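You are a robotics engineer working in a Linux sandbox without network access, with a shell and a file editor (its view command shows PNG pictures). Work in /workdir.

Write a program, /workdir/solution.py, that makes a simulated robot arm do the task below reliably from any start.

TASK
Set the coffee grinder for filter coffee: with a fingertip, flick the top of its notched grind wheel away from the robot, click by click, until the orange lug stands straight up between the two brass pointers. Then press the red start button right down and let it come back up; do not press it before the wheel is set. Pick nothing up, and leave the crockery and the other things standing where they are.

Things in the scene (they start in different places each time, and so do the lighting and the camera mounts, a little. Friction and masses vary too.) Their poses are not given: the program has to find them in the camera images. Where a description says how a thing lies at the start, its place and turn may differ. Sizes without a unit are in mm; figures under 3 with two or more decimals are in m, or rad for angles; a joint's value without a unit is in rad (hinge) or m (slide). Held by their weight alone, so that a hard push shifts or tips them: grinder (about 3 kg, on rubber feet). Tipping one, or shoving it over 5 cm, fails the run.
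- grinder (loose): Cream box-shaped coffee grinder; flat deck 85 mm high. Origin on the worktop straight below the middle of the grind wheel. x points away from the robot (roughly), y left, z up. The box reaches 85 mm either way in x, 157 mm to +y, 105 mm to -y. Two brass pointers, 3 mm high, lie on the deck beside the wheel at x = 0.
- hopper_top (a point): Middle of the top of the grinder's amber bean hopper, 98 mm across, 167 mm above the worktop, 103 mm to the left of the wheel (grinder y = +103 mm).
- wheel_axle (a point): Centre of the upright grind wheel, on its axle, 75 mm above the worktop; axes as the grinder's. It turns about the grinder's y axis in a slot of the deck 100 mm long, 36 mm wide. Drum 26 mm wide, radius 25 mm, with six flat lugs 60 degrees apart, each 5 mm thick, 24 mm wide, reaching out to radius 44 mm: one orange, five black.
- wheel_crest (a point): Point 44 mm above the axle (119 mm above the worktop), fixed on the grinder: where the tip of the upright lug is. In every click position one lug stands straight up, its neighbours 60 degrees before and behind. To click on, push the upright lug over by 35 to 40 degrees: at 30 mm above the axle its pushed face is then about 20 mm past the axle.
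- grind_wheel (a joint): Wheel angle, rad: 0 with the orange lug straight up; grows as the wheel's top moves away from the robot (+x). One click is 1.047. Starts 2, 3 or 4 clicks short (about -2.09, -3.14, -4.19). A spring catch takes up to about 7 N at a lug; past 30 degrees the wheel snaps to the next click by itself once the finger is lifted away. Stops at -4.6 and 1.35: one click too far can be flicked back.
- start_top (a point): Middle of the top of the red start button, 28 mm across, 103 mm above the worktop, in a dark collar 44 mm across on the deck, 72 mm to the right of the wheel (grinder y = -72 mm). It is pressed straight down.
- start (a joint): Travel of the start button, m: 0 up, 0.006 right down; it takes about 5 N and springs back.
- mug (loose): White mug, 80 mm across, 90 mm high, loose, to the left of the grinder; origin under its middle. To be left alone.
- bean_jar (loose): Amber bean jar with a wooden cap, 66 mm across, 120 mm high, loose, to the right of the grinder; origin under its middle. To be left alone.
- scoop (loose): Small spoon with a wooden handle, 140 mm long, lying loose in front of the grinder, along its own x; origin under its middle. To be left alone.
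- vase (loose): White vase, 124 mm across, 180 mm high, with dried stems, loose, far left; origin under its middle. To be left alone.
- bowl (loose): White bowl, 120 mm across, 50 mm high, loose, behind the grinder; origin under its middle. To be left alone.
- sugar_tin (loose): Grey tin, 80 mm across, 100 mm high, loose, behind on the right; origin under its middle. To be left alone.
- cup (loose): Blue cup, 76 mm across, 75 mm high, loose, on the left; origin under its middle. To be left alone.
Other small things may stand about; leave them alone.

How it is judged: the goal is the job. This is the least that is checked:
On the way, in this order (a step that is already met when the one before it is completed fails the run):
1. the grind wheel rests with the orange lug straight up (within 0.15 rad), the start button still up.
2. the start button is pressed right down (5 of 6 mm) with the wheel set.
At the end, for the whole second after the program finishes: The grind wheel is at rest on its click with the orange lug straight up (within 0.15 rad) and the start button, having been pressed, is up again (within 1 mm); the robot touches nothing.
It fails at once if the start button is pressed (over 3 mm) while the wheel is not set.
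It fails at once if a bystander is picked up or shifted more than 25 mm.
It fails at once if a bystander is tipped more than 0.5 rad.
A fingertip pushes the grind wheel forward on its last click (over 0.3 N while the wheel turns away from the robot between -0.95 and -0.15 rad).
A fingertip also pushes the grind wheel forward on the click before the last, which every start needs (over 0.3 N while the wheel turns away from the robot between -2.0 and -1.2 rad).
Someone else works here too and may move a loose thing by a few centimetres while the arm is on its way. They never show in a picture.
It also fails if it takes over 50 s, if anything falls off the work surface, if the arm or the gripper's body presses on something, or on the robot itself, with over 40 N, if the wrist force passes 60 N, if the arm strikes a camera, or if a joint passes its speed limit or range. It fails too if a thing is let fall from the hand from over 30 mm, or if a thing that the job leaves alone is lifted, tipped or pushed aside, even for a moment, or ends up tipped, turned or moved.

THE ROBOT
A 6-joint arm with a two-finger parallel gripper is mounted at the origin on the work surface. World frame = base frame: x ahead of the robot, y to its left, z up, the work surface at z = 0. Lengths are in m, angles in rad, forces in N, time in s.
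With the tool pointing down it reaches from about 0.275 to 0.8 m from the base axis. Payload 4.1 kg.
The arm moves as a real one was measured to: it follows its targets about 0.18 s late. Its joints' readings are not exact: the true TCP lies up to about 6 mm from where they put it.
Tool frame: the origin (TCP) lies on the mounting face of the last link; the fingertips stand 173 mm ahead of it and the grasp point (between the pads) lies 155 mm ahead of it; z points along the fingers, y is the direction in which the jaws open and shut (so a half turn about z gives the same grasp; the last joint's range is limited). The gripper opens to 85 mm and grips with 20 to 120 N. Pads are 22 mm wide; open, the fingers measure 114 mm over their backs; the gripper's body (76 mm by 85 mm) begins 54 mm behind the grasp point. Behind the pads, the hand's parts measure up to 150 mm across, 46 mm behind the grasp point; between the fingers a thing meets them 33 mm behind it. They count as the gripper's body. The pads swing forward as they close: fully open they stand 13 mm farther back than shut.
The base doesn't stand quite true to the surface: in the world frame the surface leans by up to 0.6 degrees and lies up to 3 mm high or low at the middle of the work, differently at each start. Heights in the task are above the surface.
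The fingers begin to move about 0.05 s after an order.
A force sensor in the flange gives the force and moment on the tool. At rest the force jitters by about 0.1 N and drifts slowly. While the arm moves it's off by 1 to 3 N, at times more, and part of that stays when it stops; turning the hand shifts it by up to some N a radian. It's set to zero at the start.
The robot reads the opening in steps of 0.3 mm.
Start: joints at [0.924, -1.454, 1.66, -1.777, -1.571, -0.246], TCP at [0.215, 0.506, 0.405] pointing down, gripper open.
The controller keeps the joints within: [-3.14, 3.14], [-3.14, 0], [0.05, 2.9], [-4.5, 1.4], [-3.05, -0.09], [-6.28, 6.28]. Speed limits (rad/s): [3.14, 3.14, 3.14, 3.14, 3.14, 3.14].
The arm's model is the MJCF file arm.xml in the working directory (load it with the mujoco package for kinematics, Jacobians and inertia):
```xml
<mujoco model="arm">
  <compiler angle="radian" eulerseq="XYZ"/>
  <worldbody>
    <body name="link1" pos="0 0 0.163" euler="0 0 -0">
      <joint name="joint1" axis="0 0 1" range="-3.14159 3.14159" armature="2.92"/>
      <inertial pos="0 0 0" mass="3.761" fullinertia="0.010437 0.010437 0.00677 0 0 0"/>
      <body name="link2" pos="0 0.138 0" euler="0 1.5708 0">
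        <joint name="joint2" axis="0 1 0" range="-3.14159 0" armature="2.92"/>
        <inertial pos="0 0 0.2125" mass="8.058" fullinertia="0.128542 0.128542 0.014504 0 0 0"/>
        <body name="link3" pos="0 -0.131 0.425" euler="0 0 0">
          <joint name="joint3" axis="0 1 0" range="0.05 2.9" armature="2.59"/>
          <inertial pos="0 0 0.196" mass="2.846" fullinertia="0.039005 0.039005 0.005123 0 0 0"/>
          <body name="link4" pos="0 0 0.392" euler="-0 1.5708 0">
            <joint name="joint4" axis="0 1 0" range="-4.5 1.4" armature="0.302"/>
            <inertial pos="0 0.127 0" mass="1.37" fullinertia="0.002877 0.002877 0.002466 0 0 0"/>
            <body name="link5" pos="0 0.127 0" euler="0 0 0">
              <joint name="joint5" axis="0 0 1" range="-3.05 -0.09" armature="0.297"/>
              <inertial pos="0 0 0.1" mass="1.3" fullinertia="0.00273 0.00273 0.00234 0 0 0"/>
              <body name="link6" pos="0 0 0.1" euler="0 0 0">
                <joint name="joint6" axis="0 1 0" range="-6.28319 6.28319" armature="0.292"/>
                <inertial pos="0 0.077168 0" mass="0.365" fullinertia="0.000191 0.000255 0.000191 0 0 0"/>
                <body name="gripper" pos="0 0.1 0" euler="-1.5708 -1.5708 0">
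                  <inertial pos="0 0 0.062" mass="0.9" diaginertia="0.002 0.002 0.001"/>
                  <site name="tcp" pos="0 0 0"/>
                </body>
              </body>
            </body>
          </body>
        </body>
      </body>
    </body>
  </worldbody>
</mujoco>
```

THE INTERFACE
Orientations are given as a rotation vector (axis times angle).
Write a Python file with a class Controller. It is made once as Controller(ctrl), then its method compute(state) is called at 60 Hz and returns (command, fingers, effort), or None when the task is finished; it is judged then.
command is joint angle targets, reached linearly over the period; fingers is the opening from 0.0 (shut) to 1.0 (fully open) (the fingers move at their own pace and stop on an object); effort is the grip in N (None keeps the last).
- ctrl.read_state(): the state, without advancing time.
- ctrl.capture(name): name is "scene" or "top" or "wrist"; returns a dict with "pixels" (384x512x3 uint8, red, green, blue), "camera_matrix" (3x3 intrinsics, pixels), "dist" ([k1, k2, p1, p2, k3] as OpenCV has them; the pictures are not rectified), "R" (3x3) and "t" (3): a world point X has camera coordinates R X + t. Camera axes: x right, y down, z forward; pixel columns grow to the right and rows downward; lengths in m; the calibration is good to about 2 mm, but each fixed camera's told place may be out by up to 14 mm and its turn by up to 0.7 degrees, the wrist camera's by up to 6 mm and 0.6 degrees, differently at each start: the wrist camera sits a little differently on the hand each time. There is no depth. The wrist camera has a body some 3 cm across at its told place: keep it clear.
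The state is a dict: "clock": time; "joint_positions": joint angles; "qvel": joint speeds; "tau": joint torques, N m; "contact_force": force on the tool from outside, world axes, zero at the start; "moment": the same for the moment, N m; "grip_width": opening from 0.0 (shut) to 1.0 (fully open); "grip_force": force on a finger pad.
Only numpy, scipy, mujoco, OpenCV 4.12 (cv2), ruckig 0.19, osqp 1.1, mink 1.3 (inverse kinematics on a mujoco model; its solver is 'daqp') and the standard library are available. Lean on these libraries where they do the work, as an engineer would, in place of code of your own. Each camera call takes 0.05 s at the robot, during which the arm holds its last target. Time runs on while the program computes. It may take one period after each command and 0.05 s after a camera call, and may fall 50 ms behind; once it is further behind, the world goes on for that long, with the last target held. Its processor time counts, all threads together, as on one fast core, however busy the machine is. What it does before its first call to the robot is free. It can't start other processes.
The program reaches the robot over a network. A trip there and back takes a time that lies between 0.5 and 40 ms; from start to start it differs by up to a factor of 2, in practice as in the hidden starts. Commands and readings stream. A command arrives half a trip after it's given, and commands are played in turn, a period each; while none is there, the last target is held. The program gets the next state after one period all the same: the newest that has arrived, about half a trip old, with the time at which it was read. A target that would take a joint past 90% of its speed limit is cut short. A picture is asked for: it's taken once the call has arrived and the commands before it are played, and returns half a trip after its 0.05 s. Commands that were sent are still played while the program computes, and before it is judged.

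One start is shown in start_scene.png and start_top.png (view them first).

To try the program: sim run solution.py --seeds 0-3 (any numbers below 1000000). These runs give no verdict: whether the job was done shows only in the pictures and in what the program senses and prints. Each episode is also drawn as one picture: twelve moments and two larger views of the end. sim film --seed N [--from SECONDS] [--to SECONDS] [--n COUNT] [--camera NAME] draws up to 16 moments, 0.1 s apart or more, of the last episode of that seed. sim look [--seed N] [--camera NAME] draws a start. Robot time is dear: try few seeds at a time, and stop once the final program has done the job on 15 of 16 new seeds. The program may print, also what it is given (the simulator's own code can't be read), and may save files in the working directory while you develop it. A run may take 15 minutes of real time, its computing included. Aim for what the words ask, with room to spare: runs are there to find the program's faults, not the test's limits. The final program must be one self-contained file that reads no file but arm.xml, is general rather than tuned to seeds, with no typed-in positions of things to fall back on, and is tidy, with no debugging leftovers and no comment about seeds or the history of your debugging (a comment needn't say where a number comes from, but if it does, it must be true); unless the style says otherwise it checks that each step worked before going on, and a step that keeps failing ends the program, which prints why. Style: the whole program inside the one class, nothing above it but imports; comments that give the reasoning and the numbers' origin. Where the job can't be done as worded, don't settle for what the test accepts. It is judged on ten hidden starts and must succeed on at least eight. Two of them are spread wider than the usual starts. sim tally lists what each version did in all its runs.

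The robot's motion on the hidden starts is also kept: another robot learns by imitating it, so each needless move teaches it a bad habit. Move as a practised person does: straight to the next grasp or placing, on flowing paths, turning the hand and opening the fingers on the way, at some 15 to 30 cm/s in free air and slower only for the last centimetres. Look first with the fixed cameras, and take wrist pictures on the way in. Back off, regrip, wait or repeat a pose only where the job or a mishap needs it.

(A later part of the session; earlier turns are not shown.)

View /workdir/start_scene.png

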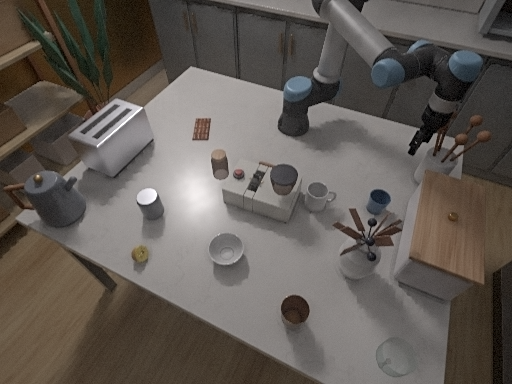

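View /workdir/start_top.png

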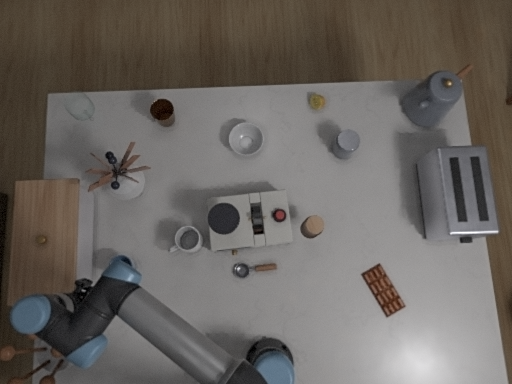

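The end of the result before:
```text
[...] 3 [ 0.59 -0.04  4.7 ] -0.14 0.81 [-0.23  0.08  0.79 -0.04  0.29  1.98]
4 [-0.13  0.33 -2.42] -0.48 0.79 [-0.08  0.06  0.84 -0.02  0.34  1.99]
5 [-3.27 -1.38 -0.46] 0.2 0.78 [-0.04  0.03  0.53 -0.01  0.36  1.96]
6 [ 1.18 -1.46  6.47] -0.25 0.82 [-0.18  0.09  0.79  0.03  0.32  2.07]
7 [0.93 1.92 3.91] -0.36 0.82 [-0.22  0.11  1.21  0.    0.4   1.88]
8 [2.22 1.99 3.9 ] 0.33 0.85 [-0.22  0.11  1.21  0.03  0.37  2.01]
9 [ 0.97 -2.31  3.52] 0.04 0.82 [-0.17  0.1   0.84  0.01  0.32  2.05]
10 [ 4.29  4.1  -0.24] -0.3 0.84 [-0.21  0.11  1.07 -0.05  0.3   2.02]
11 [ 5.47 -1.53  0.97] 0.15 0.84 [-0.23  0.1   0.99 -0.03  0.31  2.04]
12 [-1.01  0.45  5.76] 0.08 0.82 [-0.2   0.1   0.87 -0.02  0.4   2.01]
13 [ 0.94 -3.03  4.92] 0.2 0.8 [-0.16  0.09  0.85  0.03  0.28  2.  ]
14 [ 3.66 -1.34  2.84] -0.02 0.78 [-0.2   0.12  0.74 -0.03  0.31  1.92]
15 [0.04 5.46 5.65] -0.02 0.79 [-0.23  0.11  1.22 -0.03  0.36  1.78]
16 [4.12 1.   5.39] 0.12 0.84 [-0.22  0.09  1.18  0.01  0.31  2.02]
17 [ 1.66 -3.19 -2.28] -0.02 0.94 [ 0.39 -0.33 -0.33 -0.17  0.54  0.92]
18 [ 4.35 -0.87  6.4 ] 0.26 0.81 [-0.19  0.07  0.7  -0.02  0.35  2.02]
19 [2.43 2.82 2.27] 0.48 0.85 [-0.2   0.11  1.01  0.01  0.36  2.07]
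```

```bash
cd /workdir; cat > solution.py <<'E'
import cv2
import mink
import mujoco
import numpy as np
from ruckig import InputParameter, Ruckig, Trajectory
from scipy.ndimage import map_coordinates
from scipy.optimize import least_squares
from scipy.spatial.transform import Rotation


class Controller:
    """Flick the grind wheel round to its orange lug, then press the start button.

    The shut fingers point down and serve as one fingertip. The jaws' axis lies along the
    push, which turns the hand's narrow side to the hopper, and the wrist camera rides on
    the button's side, from where it sees the button and the wheel together.

    A pose is (x, y, z, yaw) in the world: the fingertip's, or that of the grinder's frame.
    Lengths are in m. Sizes come from the task's description unless a comment says otherwise.
    """

    class Failure(Exception):
        """A step that cannot be done; the message says why."""

    PERIOD = 1 / 60
    TIP = 0.173                 # shut fingertips, ahead of the TCP
    GRIP = 60.0                 # N; keeps the shut fingers firm against the 7 N catch

    DECK = 0.085
    AXLE = 0.075
    CLICK = np.pi / 3
    BUTTON = np.array([0.0, -0.072, 0.103])
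    HOPPER = np.array([0.0, 0.103, 0.167])

    # The tip must ride above the drum (25 mm over the axle) and below the end of a lug
    # leaning 35 degrees (37 mm): half way leaves 6 mm on each side.
    PUSH_Z = AXLE + 0.031
    CLEAR_Z = AXLE + 0.044 + 0.010          # 10 mm over the upright lug
    TRAVEL_Z = HOPPER[2] + 0.050            # over the hopper and the crockery
    # The shut tip is about 14 mm thick in the wrist pictures. With its middle at BEHIND it
    # comes down 12 mm from the lug; at THROUGH its face is 22 mm past the axle, which
    # leans the lug 39 degrees, well past the 30 from which it snaps on.
    BEHIND = -0.022
    THROUGH = 0.015

    FAST, NEAR, PUSH, CREEP = 0.28, 0.15, 0.07, 0.006       # m/s
    # Three times the catch's force, and a third of the wrist's limit.
    BLOCKED = 20.0
    # The button's spring takes 5 N, so twice that can only come from its end stop.
    BOTTOMED = 10.0
    TRIES = 3

    def __init__(self, ctrl):
        self.ctrl = ctrl
        self.model = mujoco.MjModel.from_xml_path("arm.xml")
        self.commanded = mink.Configuration(self.model)
        self.measured = mink.Configuration(self.model)
        self.task = mink.FrameTask("tcp", "site", position_cost=1.0, orientation_cost=1.0)
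        self.fingers = 1.0
        self.strokes = []
        self.mount = np.zeros(4)
        self.script = self.job()

        # Outlines to look for, each running anticlockwise round something dark as the
        # camera sees it.
        slot = self.polyline([(-0.05, -0.018, self.DECK), (0.05, -0.018, self.DECK),
                              (0.05, 0.018, self.DECK), (-0.05, 0.018, self.DECK),
                              (-0.05, -0.018, self.DECK)], 16)
        collar = self.circle((*self.BUTTON[:2], 0.093), 0.022, 32)
        self.near_outline = np.vstack([slot, collar])
        self.far_outline = np.vstack([slot, collar[::2], self.circle(self.HOPPER, 0.049, 48)])
        # The open pads in the tool frame: the end of each, and the edge of its gripping face.
        end = self.TIP - 0.013
        self.pad_outline = np.vstack([
            self.polyline([(-0.010, -0.0425, end), (0.011, -0.0425, end), (0.011, -0.049, end)], 10),
            self.polyline([(0.011, 0.049, end), (0.011, 0.0425, end), (-0.010, 0.0425, end)], 10)])

    def compute(self, state):
        self.state = state
        try:
            next(self.script)
        except StopIteration:
            return None
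        return self.next_joints(), self.fingers, self.GRIP

    # ---------------------------------------------------------------- the job

    def job(self):
        self.commanded.update(np.array(self.state["joint_positions"]))
        self.settled = self.tip()
        self.goal = self.settled.copy()
        try:
            self.find_grinder()
            yield from self.calibrate_wrist_camera()
            angle = yield from self.approach()
            yield from self.set_wheel(angle)
            yield from self.press_button()
        except self.Failure as reason:
            print("Stopped:", reason)
        yield from self.finish()
        yield from self.until_arrived()

    def approach(self):
        """One sweep to just above the wheel, re-aimed from wrist pictures on the way in."""
        self.fingers = 0.0
        self.move(self.at(self.BEHIND, 0, self.TRAVEL_Z), self.FAST)
        yield from self.finish(but=0.35)
        yield from self.track(reach=0.10)
        # From here the hand sinks beside the hopper, so it gets over the wheel first.
        self.move(self.at(self.BEHIND, 0, self.TRAVEL_Z), self.NEAR)
        yield from self.finish(but=0.25)
        self.move(self.at(self.BEHIND, 0, self.CLEAR_Z + 0.01), self.NEAR)
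        yield from self.finish(but=0.1)
        before = self.grinder
        view = yield from self.track(reach=0.10)
        if np.linalg.norm((self.grinder - before)[:2]) > 0.004:
            self.move(self.at(self.BEHIND, 0, self.CLEAR_Z + 0.01), self.NEAR)
            yield from self.finish(but=0.1)
        if self.state["grip_width"] > 0.05:
            raise self.Failure("the fingers did not shut")
        return self.wheel_angle(view)

    def set_wheel(self, angle):
        """Flick, and look after each flick, until the orange lug is seen standing upright."""
        misses = 0
        while angle is None or abs(angle) > 0.12:
            if misses == self.TRIES:
                raise self.Failure(f"the wheel did not click on in {misses} flicks running")
            way = -1 if angle is not None and angle > 0 else 1
            yield from self.flick(way)
            before, angle = angle, self.wheel_angle((yield from self.track(reach=0.05)))
            if before is None or angle is None:
                moved = (before is None) != (angle is None)
            else:
                moved = abs(angle - before) > self.CLICK / 2
            misses = 0 if moved else misses + 1

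    def flick(self, way):
        """Over the upright lug, down behind it, through and up, as one rounded loop."""
        if abs(self.goal[2] - self.at(0, 0, self.CLEAR_Z)[2]) < 0.005:
            self.move(self.at(way * self.BEHIND, 0, self.CLEAR_Z), self.NEAR)
            yield from self.finish(but=0.2)
        rest = self.force()
        self.move(self.at(way * self.BEHIND, 0, self.PUSH_Z), self.NEAR)
        free = yield from self.finish(but=0.15, rest=rest)
        if free:
            self.move(self.at(way * self.THROUGH, 0, self.PUSH_Z), self.PUSH)
            free = yield from self.finish(but=0.05, rest=rest)
        self.move(self.goal + [0, 0, self.at(0, 0, self.CLEAR_Z)[2] - self.goal[2], 0], self.NEAR)
        yield from self.finish()

    def press_button(self):
        x, y, top = self.BUTTON
        self.move(self.at(x, y, self.CLEAR_Z), self.NEAR)
        yield from self.finish(but=0.25)
        self.move(self.at(x, y, top + 0.004), self.NEAR)
        yield from self.finish(but=0.1)
        rest = self.force()
        self.move(self.at(x, y, top - 0.012), self.CREEP)
        while self.strokes and (self.force() - rest)[2] < self.BOTTOMED:
            yield
        self.halt()
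        self.move(self.at(x, y, self.CLEAR_Z + 0.02), self.NEAR)

    # ---------------------------------------------------------------- motion

    def at(self, x, y, z):
        """The fingertip pose at a point of the grinder's frame, camera on the button's side."""
        return np.append(self.place(self.grinder, np.array([x, y, z])), self.grinder[3] - np.pi / 2)

    def move(self, goal, speed):
        """Start a straight stroke from the last goal to this one.

        Strokes add up, so one begun before the last has ended rounds the corner between them.
        """
        plan = InputParameter(2)
        step = goal - self.goal
        plan.target_position = [np.linalg.norm(step[:3]), abs(step[3])]
        plan.max_velocity = [speed, 1.5]
        plan.max_acceleration = [0.9, 4.0]
        plan.max_jerk = [8.0, 30.0]
        profile = Trajectory(2)
        Ruckig(2).calculate(plan, profile)
        length, turn = np.maximum(plan.target_position, 1e-9)
        times = np.arange(self.PERIOD, profile.duration + self.PERIOD, self.PERIOD)
        done = [profile.at_time(min(t, profile.duration))[0] for t in times]
        if done:
            shares = np.array(done)[:, [0, 0, 0, 1]] / [length, length, length, turn]
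            self.strokes.append(list(np.diff(shares * step, axis=0, prepend=0)))
        self.goal = goal

    def halt(self):
        self.strokes = []
        self.goal = self.settled.copy()

    def finish(self, but=0.0, rest=None):
        while any(len(stroke) * self.PERIOD > but for stroke in self.strokes):
            if rest is not None and np.linalg.norm(self.force() - rest) > self.BLOCKED:
                self.halt()
                return False
            yield
        return True

    def until_arrived(self):
        for _ in range(30):
            if np.linalg.norm((self.tip() - self.goal)[:3]) < 0.001:
                return
            yield

    def next_joints(self):
        self.settled = self.settled + sum(stroke.pop(0) for stroke in self.strokes)
        self.strokes = [stroke for stroke in self.strokes if stroke]
        down = mink.SO3.from_z_radians(self.settled[3]) @ mink.SO3.from_x_radians(np.pi)
        self.task.set_target(mink.SE3.from_rotation_and_translation(
            down, self.settled[:3] + [0, 0, self.TIP]))
        for _ in range(2):
            speed = mink.solve_ik(self.commanded, [self.task], self.PERIOD, "daqp", damping=1e-6)
            self.commanded.integrate_inplace(speed, self.PERIOD)
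        return self.commanded.q

    def tool(self):
        self.measured.update(np.array(self.state["joint_positions"]))
        return self.measured.get_transform_frame_to_world("tcp", "site").as_matrix()

    def tip(self):
        tool = self.tool()
        return np.append(tool[:3, 3] + self.TIP * tool[:3, 2], np.arctan2(tool[1, 0], tool[0, 0]))

    def force(self):
        return np.array(self.state["contact_force"])

    # ---------------------------------------------------------------- seeing

    def find_grinder(self):
        sightings = [self.sight(self.look(name), self.far_outline, 0.0, 0.0) for name in ("top", "scene")]
        contrast, self.grinder = max(sightings, key=lambda sighting: sighting[0])
        if contrast < 0.15:
            raise self.Failure("neither fixed camera shows the grinder")

    def calibrate_wrist_camera(self):
        view = self.look("wrist")
        tool = self.tool()
        pads = self.pad_outline @ tool[:3, :3].T + tool[:3, 3]

        def draw(mount):
            return self.project(self.remount(view, mount), pads)

        shifts = np.mgrid[-20:21:2, -20:21:2].reshape(2, -1).T
        shift = shifts[self.contrast(view, draw(self.mount) + shifts[:, None, None]).argmax()]
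        start = np.append(shift * 0.143 / view["camera_matrix"][0, 0], [0, 0])
        self.mount, share = self.fit(view, draw, start, [0.004, 0.004, 0.004, 0.01])
        self.pad_share = share
        yield

    def track(self, reach):
        for _ in range(self.TRIES):
            view = self.look("wrist")
            contrast, pose = self.sight(view, self.near_outline, self.grinder[2], self.grinder[3])
            if contrast > 0.15:
                pose, share = self.fit(view, lambda p: self.project(view, self.place(p, self.near_outline)),
                                       pose, [0.02, 0.02, 0.02, 0.1])
                if share > 0.6 and np.linalg.norm((pose - self.grinder)[:3]) < reach:
                    self.grinder = pose
                    return view
            yield from self.finish()
            yield from self.until_arrived()
        raise self.Failure("the wrist camera does not show the grinder")

    def sight(self, view, outline, height, yaw):
        colour = cv2.blur(view["pixels"], (3, 3)).astype(np.int16)
        r, g, b = cv2.split(colour)
        red = (r > 1.5 * g) & (r - g > 20) & (r - g > 4 * (g - b))
        _, _, stats, centres = cv2.connectedComponentsWithStats(red.astype(np.uint8))
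        best = (0.0, None)
        for blob in 1 + np.argsort(-stats[1:, cv2.CC_STAT_AREA])[:4]:
            button = self.unproject(view, centres[blob], height + self.BUTTON[2])
            yaws = yaw + np.arange(-0.9, 0.91, 0.03)
            poses = [np.append(button - self.place(np.array([0, 0, 0, a]), self.BUTTON), a) for a in yaws]
            contrast = self.contrast(view, self.project(view, np.array([self.place(p, outline) for p in poses])))
            if contrast.max() > best[0]:
                best = (contrast.max(), poses[contrast.argmax()])
        return best

    def wheel_angle(self, view):
        r, g, b = cv2.split(cv2.blur(view["pixels"], (2, 2)).astype(np.float32))
        orange = ((r > 1.4 * g) & (r - b > 25)).astype(np.float32)
        side, y, radius = np.mgrid[-0.002:0.002:3j, -0.011:0.011:7j, 0.028:0.043:6j].reshape(3, -1)

        def cover(angles):
            sin, cos = np.sin(angles)[:, None], np.cos(angles)[:, None]
            lug = np.stack(np.broadcast_arrays(radius * sin + side * cos, y,
                                               self.AXLE + radius * cos - side * sin), axis=-1)
            return self.sample(orange, self.project(view, self.place(self.grinder, lug))).mean(axis=1)

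        above = np.arange(-1.3, 1.31, 0.02)
        covered = cover(above)
        self.dbg = covered.max(), cover(np.array([-2, -4]) * self.CLICK)
        if covered.max() > 0.5:
            return above[covered > 0.9 * covered.max()].mean()
        below = np.array([-2, -4]) * self.CLICK
        covered = cover(below)
        return below[covered.argmax()] if covered.max() > 0.05 else None

    def look(self, name):
        view = dict(self.ctrl.capture(name))
        grey = cv2.cvtColor(view["pixels"], cv2.COLOR_RGB2GRAY).astype(np.float32)
        view["grey"] = cv2.GaussianBlur(grey, (0, 0), 0.7)
        return self.remount(view, self.mount) if name == "wrist" else view

    def fit(self, view, draw, guess, spread):
        params = guess
        for window in (6, 3, 2):
            middles, normals = self.normals(draw(params))
            offsets = np.arange(-window, window + 0.01, 0.25)
            probes = middles + offsets[:, None, None] * normals
            rise = (self.sample(view["grey"], probes + 0.7 * normals)
                    - self.sample(view["grey"], probes - 0.7 * normals))
            edges = middles + offsets[rise.argmax(axis=0), None] * normals
            clear = rise.max(axis=0) > 4

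            def errors(p):
                gaps = ((draw(p).mean(axis=-2) - edges) * normals).sum(axis=-1)
                return np.concatenate([gaps[clear], 0.3 * (p - guess) / spread])

            result = least_squares(errors, params, loss="cauchy", f_scale=0.5, x_scale=spread, max_nfev=8)
            params = result.x
        return params, (np.abs(result.fun[:-len(params)]) < 1).sum() / len(clear)

    def contrast(self, view, segments):
        middles, normals = self.normals(segments)
        light = self.sample(view["grey"], middles + 2 * normals)
        dark = self.sample(view["grey"], middles - 2 * normals)
        return np.clip((light - dark) / (light + dark + 10), -0.3, 0.3).mean(axis=-1)

    # ---------------------------------------------------------------- geometry

    @staticmethod
    def polyline(corners, pieces):
        points = np.linspace(corners[:-1], corners[1:], pieces + 3)[1:-1]
        return np.stack([points[:-1], points[1:]], axis=2).reshape(-1, 2, 3)

    @staticmethod
    def circle(centre, radius, pieces):
        a = np.linspace(0, 2 * np.pi, pieces, endpoint=False)[:, None] + [-0.02, 0.02]
        return centre + radius * np.stack([np.cos(a), np.sin(a), 0 * a], axis=-1)

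    @staticmethod
    def normals(segments):
        along = segments[..., 1, :] - segments[..., 0, :]
        across = along[..., ::-1] * [-1, 1]
        return segments.mean(axis=-2), across / np.linalg.norm(across, axis=-1, keepdims=True)

    @staticmethod
    def place(pose, points):
        cos, sin = np.cos(pose[3]), np.sin(pose[3])
        return points @ np.array([[cos, sin, 0], [-sin, cos, 0], [0, 0, 1]]) + pose[:3]

    @staticmethod
    def remount(view, mount):
        roll = Rotation.from_rotvec([0, 0, mount[3]]).as_matrix()
        return {**view, "R": roll @ view["R"], "t": roll @ view["t"] + mount[:3]}

    @staticmethod
    def project(view, points):
        seen = points.reshape(-1, 3) @ view["R"].T + view["t"]
        pixels, _ = cv2.projectPoints(seen, np.zeros(3), np.zeros(3), view["camera_matrix"], np.array(view["dist"]))
        return pixels.reshape(*points.shape[:-1], 2)

    @staticmethod
    def unproject(view, pixel, height):
        flat = cv2.undistortPoints(pixel.reshape(1, 1, 2), view["camera_matrix"], np.array(view["dist"]))
        ray = view["R"].T @ np.append(flat, 1)
        eye = -view["R"].T @ view["t"]
        return eye + ray * (height - eye[2]) / ray[2]

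    @staticmethod
    def sample(image, pixels):
        return map_coordinates(image, [pixels[..., 1], pixels[..., 0]], order=1, mode="nearest")
E
cat > off.py <<'E'
import pickle,glob,cv2,numpy as np,time
from solution import Controller
np.set_printoptions(precision=2,suppress=True,linewidth=200)
class C:
    def capture(s,n): return s.p[n]
ims=[]
for f in sorted(glob.glob('data/p1*')):
    P,L=pickle.load(open(f,'rb'));c=C();k=Controller(c);k.state=L[0];c.p=dict(top=P[0],scene=P[1],wrist=P[2])
    for n in('top','scene'):
        t=time.time();s=k.sight(k.look(n),k.far_outline,0,0);print(n,round(s[0],2),s[1]*1000,time.time()-t)
    k.find_grinder();t=time.time();list(k.calibrate_wrist_camera());print('mount',k.mount*1000,k.pad_share,time.time()-t)
    for i in(7,8,9,10):
        c.p['wrist']=P[i];t=time.time();v=k.look('wrist');con,p=k.sight(v,k.near_outline,k.grinder[2],k.grinder[3]);t1=time.time()
        if p is None: print('none');continue
        p2,sh=k.fit(v,lambda p:k.project(v,k.place(p,k.near_outline)),p,[.02,.02,.02,.1]);t2=time.time();k.grinder=p2
        print(i,round(con,2),p*1000,p2*1000,round(sh,2),k.wheel_angle(v),k.dbg,np.diff([t,t1,t2,time.time()])*1000)
    I=cv2.resize(v['pixels'][10:260,140:380,::-1],None,fx=3,fy=3,interpolation=cv2.INTER_CUBIC)
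    for q in k.project(v,k.place(p2,k.near_outline)).mean(1): cv2.circle(I,tuple(((q-[140,10]+.5)*3).astype(int)),1,(0,255,0),-1)
    ims.append(I)
cv2.imwrite('z.png',np.hstack(ims))
E
OMP_NUM_THREADS=1 python off.py
```

View /workdir/z.png

```text
top 0.29 [590.57 143.73  -0.   150.  ] 0.01503300666809082
scene 0.23 [620.84 128.88  -0.   120.  ] 0.00827169418334961
mount [-4.35  4.31 -1.71 -4.75] 1.0 0.01326608657836914
7 0.18 [606.53 120.38  -0.   150.  ] [606.22 119.92   6.2  144.82] 0.67 None (np.float32(0.0), array([0., 0.], dtype=float32)) [ 5.84 16.16  5.24]
8 0.21 [606.86 119.38   6.2  144.82] [606.43 118.88   6.86 141.07] 0.75 None (np.float32(0.0), array([0., 0.], dtype=float32)) [ 6.58 18.03  5.64]
9 0.17 [606.91 119.23   6.86 141.07] [606.24 118.51   5.42 140.82] 0.72 None (np.float32(0.0), array([0.02, 0.  ], dtype=float32)) [ 6.17 16.24  5.77]
10 0.15 [607.04 118.95   5.42 140.82] [606.22 118.51   3.68 141.66] 0.61 -2.0943951023931953 (np.float32(0.0), array([0.1, 0. ], dtype=float32)) [ 5.87 15.92  5.06]
top 0.29 [ 502.41  -39.41   -0.   -480.  ] 0.009116888046264648
scene 0.21 [ 480.21  -42.2    -0.   -480.  ] 0.00691533088684082
mount [ 1.46  5.28 -2.01 -5.81] 0.975 0.014367818832397461
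7 0.23 [ 497.78  -44.9    -0.   -480.  ] [ 497.54  -43.56    9.4  -485.21] 0.81 None (np.float32(0.0), array([0., 0.], dtype=float32)) [ 6.02 14.7   5.21]
8 0.25 [ 497.95  -44.91    9.4  -485.21] [ 497.36  -45.29    9.7  -487.14] 0.71 -2.0943951023931953 (np.float32(0.047130983), array([0.16, 0.  ], dtype=float32)) [ 6.68 15.66  4.94]
9 0.21 [ 497.71  -45.19    9.7  -487.14] [ 496.82  -45.45    9.07 -482.83] 0.67 -2.0943951023931953 (np.float32(0.04780849), array([0.2, 0. ], dtype=float32)) [ 6.64 16.12  5.75]
10 0.18 [ 497.21  -45.24    9.07 -482.83] [ 496.28  -45.73    8.56 -483.86] 0.72 -2.0943951023931953 (np.float32(0.039008092), array([0.21, 0.  ], dtype=float32)) [ 5.87 14.94  5.2 ]
top 0.3 [627.47 -18.1   -0.     0.  ] 0.008838176727294922
scene 0.25 [618.06  -0.63  -0.     0.  ] 0.0063169002532958984
mount [1.02 5.84 0.34 6.36] 0.975 0.012942075729370117
7 0.27 [615.8  -25.44  -0.     0.  ] [615.86 -24.69   4.11 -13.62] 0.76 None (np.float32(0.0), array([0., 0.], dtype=float32)) [ 6.32 14.17  5.29]
8 0.26 [616.35 -25.19   4.11 -13.62] [615.66 -25.71   5.5    6.99] 0.75 -2.0943951023931953 (np.float32(0.010990585), array([0.09, 0.  ], dtype=float32)) [ 5.86 16.14  5.79]
9 0.22 [615.17 -25.49   5.5    6.99] [615.54 -25.38   2.76   9.15] 0.62 -2.0943951023931953 (np.float32(0.022123154), array([0.12, 0.  ], dtype=float32)) [ 5.68 15.4   5.52]
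10 0.23 [614.95 -25.5    2.76   9.15] [615.67 -25.57   1.4    5.26] 0.6 -2.0943951023931953 (np.float32(0.033222545), array([0.16, 0.  ], dtype=float32)) [ 6.71 15.63  5.36]
```

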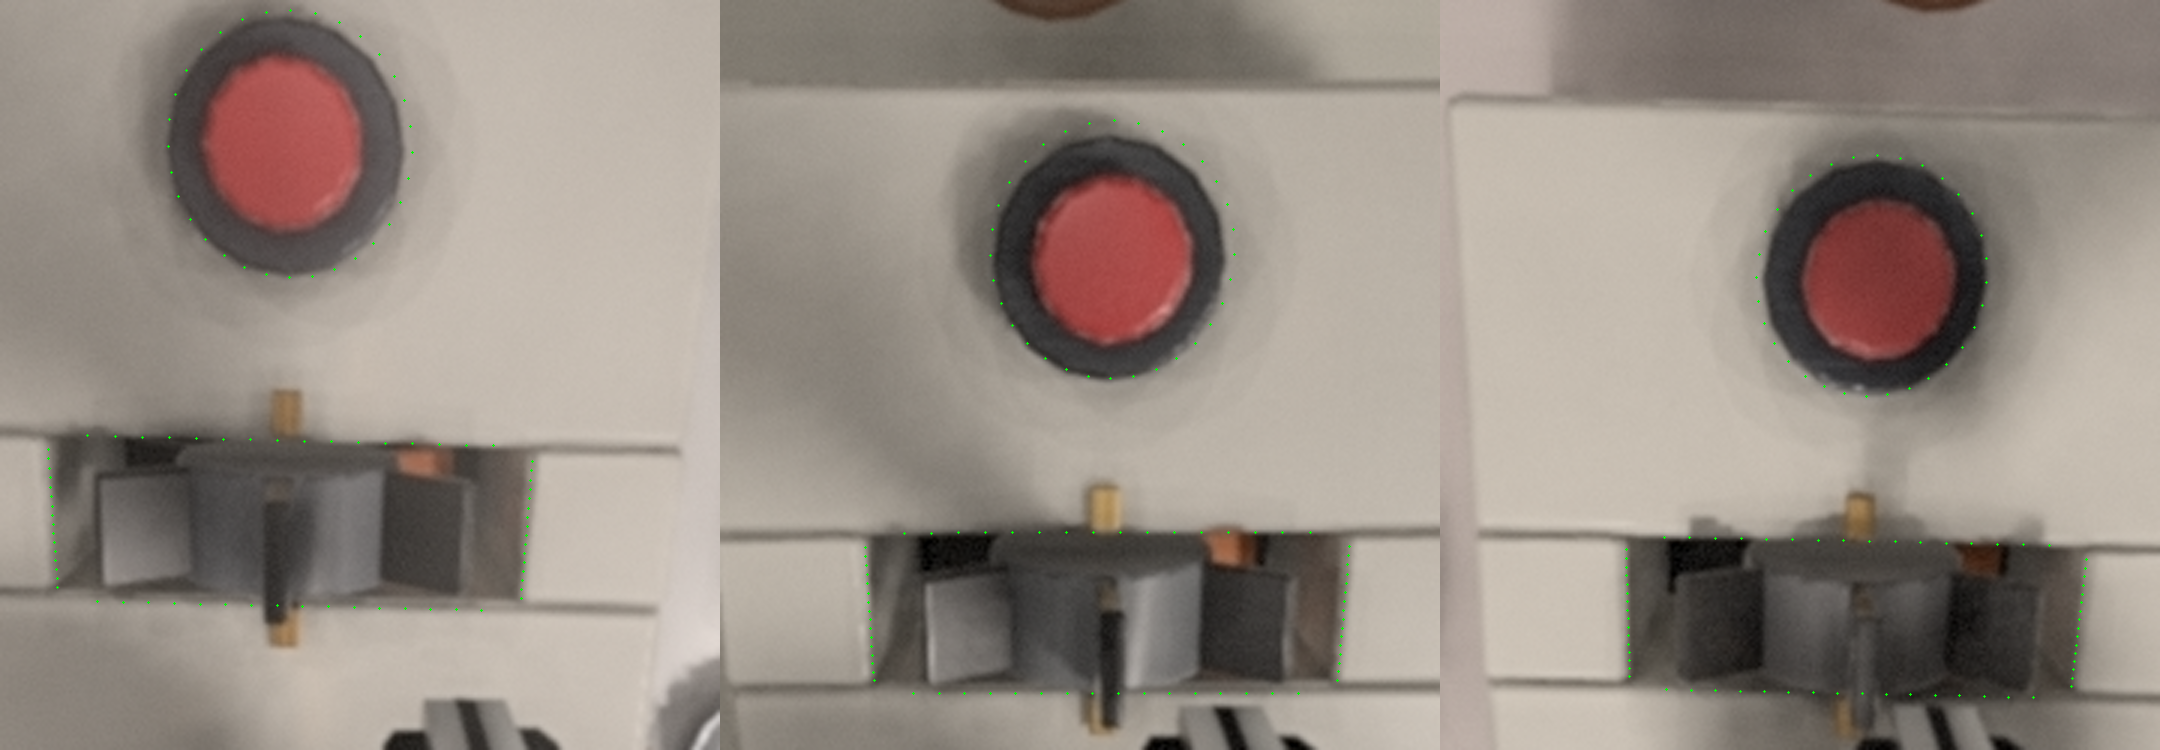

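```bash
cd /workdir; cat > ba.py <<'E'
import pickle,glob,cv2,numpy as np,sys
from solution import Controller as K
from scipy.optimize import least_squares
from scipy.spatial.transform import Rotation as Rot
np.set_printoptions(precision=2,suppress=True,linewidth=200)
class C:
    def capture(s,n): return s.p[n]
S=[]
for f in sorted(glob.glob('data/p1*')):
    P,L=pickle.load(open(f,'rb'));c=C();k=K(c);k.state=L[0];c.p=dict(top=P[0],scene=P[1],wrist=P[2]);k.find_grinder();list(k.calibrate_wrist_camera());V=[]
    for i in(8,9,10):
        c.p['wrist']=P[i];v=k.look('wrist');V.append(v)
    _,p=k.sight(v,k.near_outline,0,k.grinder[3]);p,_=k.fit(v,lambda p:k.project(v,k.place(p,k.near_outline)),p,[.02,.02,.02,.1]);S.append((V,p))
def shape(s):
    a,b1,b2,h,r=s[:5];D=.085
    return np.vstack([K.polyline([(-.08,-b1,D),(.08,-b1,D)],24),K.polyline([(.08,b2,D),(.048,b2,D)],8),K.polyline([(-.048,b2,D),(-.08,b2,D)],8),K.polyline([(a,-.018,D),(a,.018,D)],12),K.polyline([(-a,.018,D),(-a,-.018,D)],12),K.circle((0,-.072,h),r,32)])
x=np.r_[.051,.019,.019,.088,.022,np.concatenate([np.r_[p,0,0] for V,p in S])]
def draw(x,i,v):
    q=x[5+6*i:11+6*i];R=Rot.from_rotvec([q[4],q[5],0]).as_matrix();return K.project({**v,'R':R@v['R'],'t':R@v['t']},K.place(q[:4],shape(x)))
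for w in(6,3,2):
    E=[]
    for i,(V,p) in enumerate(S):
        for v in V:
            m,n=K.normals(draw(x,i,v));o=np.arange(-w,w+.01,.1);pr=m+o[:,None,None]*n;rise=K.sample(v['grey'],pr+.7*n)-K.sample(v['grey'],pr-.7*n);E.append((i,v,m+o[rise.argmax(0),None]*n,n))
    f=lambda x:np.concatenate([((draw(x,i,v).mean(1)-e)*n).sum(1) for i,v,e,n in E]+[x[9::6]*100,x[10::6]*100,[(x[4]-.022)*float(sys.argv[1])]])
    r=least_squares(f,x,loss='cauchy',f_scale=.5,x_scale=.001);x=r.x
print(x[:5]*1000);print(x[5:].reshape(3,6)*1000);print(np.median(abs(r.fun)))
for j in range(9):
    e=r.fun[j*96:j*96+96];print(np.array([np.median(e[a:b]) for a,b in((0,24),(24,40),(40,52),(52,64),(64,96))]))
E
python ba.py 1; python - <<'E'
import pickle,glob,numpy as np
P,L=pickle.load(open(sorted(glob.glob('/workdir/data/p1*'))[0],'rb'))
np.set_printoptions(precision=3,suppress=True)
for l in L[50:190:3]: print(round(l['clock'],3),l['qvel'][[0,5]],l['contact_force'])
E
```

```text
[51.79 17.47 20.56 95.34 21.65]
[[ 607.59  117.81   -2.11  143.46   -4.33    2.19]
 [ 496.23  -45.48    0.16 -481.4    -4.83   -2.28]
 [ 615.22  -25.98   -4.34    0.5    -3.48    0.57]]
0.3646755674228338
[ 0.19  0.27 -0.01 -0.14 -0.01]
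[-0.02  0.77  0.82 -0.79 -0.06]
[-0.17  1.08  0.9  -1.14 -0.22]
[-0.28 -0.1  -0.05 -0.21 -0.  ]
[ 0.21  0.17  0.22 -1.44  0.  ]
[-0.24  0.12  0.69 -1.86  0.04]
[-0.08 -0.17 -0.01  0.12  0.28]
[-0.17 -0.16  0.3   0.33  0.04]
[ 0.12 -0.15  0.32  0.66  0.02]
1.033 [-0.28   0.448] [-1.823 -0.584  1.06 ]
1.083 [-0.313  0.495] [-2.248  0.242  0.52 ]
1.133 [-0.343  0.541] [-2.604  0.136 -0.317]
1.183 [-0.378  0.586] [-3.01  -0.209 -0.456]
1.3 [-0.367  0.55 ] [-1.737 -1.634  1.446]
1.35 [-0.295  0.453] [-2.522 -0.846  0.319]
1.4 [-0.337  0.522] [-2.606  0.091 -0.253]
1.45 [-0.405  0.617] [-2.173  0.755 -0.619]
1.5 [-0.463  0.697] [-3.766 -0.496 -0.442]
1.55 [-0.509  0.762] [-3.938  0.275  0.202]
1.6 [-0.541  0.811] [-5.129  1.254 -1.378]
1.65 [-0.57   0.854] [-5.306  1.286 -0.433]
1.7 [-0.588  0.886] [-5.904 -1.103 -0.576]
1.75 [-0.6    0.913] [-5.713  0.165 -0.659]
1.867 [-0.515  0.785] [-4.867 -0.889  2.922]
1.917 [-0.401  0.633] [-5.912  0.005  0.727]
1.967 [-0.424  0.698] [-7.159  2.044  0.441]
2.017 [-0.477  0.789] [-7.576  0.995 -0.48 ]
2.067 [-0.516  0.864] [-7.703  1.447 -0.112]
2.117 [-0.532  0.912] [-7.995  1.711 -0.581]
2.167 [-0.537  0.943] [-6.516  2.155 -0.952]
2.283 [-0.397  0.708] [-5.251  1.02   1.038]
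2.333 [-0.334  0.639] [-8.075  2.063  0.445]
2.383 [-0.355  0.709] [-8.294  3.223  0.493]
2.433 [-0.38   0.773] [-9.438  1.774 -0.075]
2.483 [-0.392  0.813] [-7.857  3.419 -0.633]
2.533 [-0.389  0.826] [-8.974  4.53   0.328]
2.658 [-0.315  0.696] [-7.386  3.076  1.336]
2.708 [-0.221  0.502] [-7.776  2.406  0.441]
2.758 [-0.206  0.498] [-9.501  4.222  1.415]
2.808 [-0.221  0.538] [-9.083  4.643  1.049]
2.858 [-0.225  0.56 ] [-8.214  5.38  -0.874]
2.908 [-0.222  0.563] [-8.903  4.598 -0.164]
2.958 [-0.211  0.542] [-9.811  4.705  0.174]
3.075 [-0.148  0.391] [-8.241  4.675 -0.388]
3.125 [-0.11   0.297] [-8.289  5.256  0.456]
3.175 [-0.103  0.283] [-8.343  5.6    0.025]
3.225 [-0.097  0.274] [-7.657  6.146 -0.584]
3.275 [-0.089  0.255] [-7.9    6.252 -0.443]
3.325 [-0.08   0.224] [-8.598  6.432 -0.184]
3.375 [-0.066  0.192] [-8.562  6.141 -0.229]
3.425 [-0.055  0.156] [-7.627  6.719  0.098]
3.475 [-0.041  0.118] [-7.718  6.291  0.008]
3.525 [-0.029  0.088] [-8.539  6.448 -0.12 ]
3.575 [-0.021  0.059] [-7.912  6.314 -0.222]
3.625 [-0.012  0.038] [-8.016  6.34  -0.413]
3.675 [-0.007  0.023] [-8.364  6.271 -0.136]
```

```bash
cd /workdir; python - <<'E'
s=open('solution.py').read()
s=s.replace('''        self.near_outline = np.vstack([slot, collar])
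''','''        D = self.DECK
        self.near_outline = np.vstack([self.polyline([(-.08,-.0177,D),(.08,-.0177,D)],24),self.polyline([(.08,.02,D),(.048,.02,D)],8),self.polyline([(-.048,.02,D),(-.08,.02,D)],8),self.polyline([(.0513,-.018,D),(.0513,.018,D)],12),self.polyline([(-.0513,.018,D),(-.0513,-.018,D)],12),collar])
''').replace("0.093), 0.022, 32","0.092), 0.0218, 32")
s=s.replace('''        self.settled = self.settled + sum(stroke.pop(0) for stroke in self.strokes)
''','''        step = sum(stroke.pop(0) for stroke in self.strokes)
        self.settled = self.settled + step
        aim = self.settled + step * self.LEAD / self.PERIOD
''').replace("from_z_radians(self.settled[3])","from_z_radians(aim[3])").replace("down, self.settled[:3] +","down, aim[:3] +").replace("    TIP = 0.173 ","    LEAD = 0.09\n    TIP = 0.173 ").replace("contrast > 0.15","contrast > 0.08").replace("share > 0.6","share > 0.5")
open('solution.py','w').write(s)
E
cat > wrap.txt <<'E'


import pickle, time
Base = Controller
class Controller(Base):
    def __init__(s, ctrl):
        s.L=[];s.P=[];s.E=[];super().__init__(ctrl)
    def compute(s, st):
        r=super().compute(st)
        s.L.append((st,s.settled.copy(),s.tip()))
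        if r is None: pickle.dump((s.P,s.L,s.E,s.mount,getattr(s,'grinder',None)),open('data/r_%d.pkl'%(time.time()*1000),'wb'))
        return r
    def look(s,n):
        v=super().look(n);s.P.append({**{k:x for k,x in v.items() if k!='grey'},'name':n,'clock':s.state['clock']});return v
    def track(s,*a,**k):
        v=yield from super().track(*a,**k);print('%.2f'%s.state['clock'],'grinder',(s.grinder*1000).round(1),getattr(s,'q',''));s.P[-1]['pose']=s.grinder;return v
    def find_grinder(s):
        r=super().find_grinder();print('coarse',(s.grinder*1000).round(1));return r
    def wheel_angle(s,v):
        a=super().wheel_angle(v);print('   wheel',a if a is None else round(a,3));return a
E
cat > dev.sh <<'E'
cat solution.py wrap.txt > dev.py; mkdir -p data/old; mv data/r_* data/old 2>/dev/null; sim run dev.py --seeds $1
E
cat > plot.py <<'E'
import pickle,glob,cv2,numpy as np,sys
from solution import Controller as K
rows=[]
for f in sorted(glob.glob('data/r_*'))[:4]:
    P,L,E,m,g=pickle.load(open(f,'rb'));t=np.array([l[0]['clock'] for l in L]);F=np.array([l[0]['contact_force'] for l in L])
    inv=lambda X:K.place(np.r_[0,0,0,-g[3]],X-g[:3])
    C=inv(np.array([l[1][:3] for l in L]))*1000;X=inv(np.array([l[2][:3] for l in L]))*1000;F=K.place(np.r_[0,0,0,-g[3]],F);i0=np.argmax(X[:,2]<130);F-=F[i0]
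    I=np.full((400,1700,3),255,np.uint8)
    def pl(a,b,c):cv2.polylines(I,[np.c_[a,b].astype(np.int32)],False,c,1,cv2.LINE_AA)
    T=t/t[-1]*1200
    for n in range(-20,21,5):pl([0,1200],[250-n*7]*2,(225,)*3)
    for n in range(int(t[-1])+1):pl([n/t[-1]*1200]*2,[0,400],(225,)*3)
    for j,c in enumerate([(0,0,255),(0,160,0),(255,0,0)]):pl(T,250-F[:,j]*7,c)
    pl(T,100-np.linalg.norm(np.gradient(X,t,axis=0),axis=1)*.3,(0,0,0))
    pl(1450+C[i0-30:,0]*5,350-(C[i0-30:,2]-95)*5,(180,180,180));pl(1450+X[i0-30:,0]*5,350-(X[i0-30:,2]-95)*5,(0,0,0));pl([1450-45,1450+45,1450+45,1450-45,1450-45],[325,325,230,230,325],(0,100,255))
    rows.append(I)
cv2.imwrite('z.png',np.vstack(rows))
E
bash dev.sh 0-1; python plot.py
```

View /workdir/z.png

```text
seed 0: ran (14.02 s)
  peaks (forces smoothed over 0.04 s; joint_speed as a share of its limit): {'wrist_N': 17.52, 'joint_speed': 0.32}
  printed:
    coarse [ 502.4  -39.4   -0.  -480. ]
    2.52 grinder [ 497.7  -44.2    3.5 -479.1] 
    3.39 grinder [ 497.   -44.7    1.9 -482.7] 
       wheel -2.094
    4.97 grinder [ 496.6  -44.7    1.7 -484.9] 
       wheel -0.94
    6.84 grinder [ 496.6  -44.7    1.5 -486.2] 
       wheel None
    8.69 grinder [ 496.5  -44.7    1.6 -485.3] 
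       wheel 0.96
    10.32 grinder [ 496.8  -44.6    1.3 -483.8] 
       wheel 0.0
seed 1: ran (14.17 s)
  peaks (forces smoothed over 0.04 s; joint_speed as a share of its limit): {'wrist_N': 13.51, 'joint_speed': 0.34}
  printed:
    coarse [590.6 143.7  -0.  150. ]
    2.53 grinder [ 6.071e+02  1.190e+02 -6.000e-01  1.414e+02] 
    3.55 grinder [ 6.066e+02  1.184e+02 -2.000e-01  1.467e+02] 
       wheel -2.094
    5.12 grinder [606.7 118.4  -1.7 134.1] 
       wheel -0.94
    6.97 grinder [606.7 118.3  -1.4 135.6] 
       wheel None
    8.84 grinder [606.7 118.3  -1.7 133.9] 
       wheel 0.96
    10.47 grinder [607.2 118.4  -1.4 135.4] 
       wheel 0.0
seed 0 drawn, picture: /workdir/pics/film_8_0.png
seed 1 drawn, picture: /workdir/pics/film_8_1.png
2 run
```

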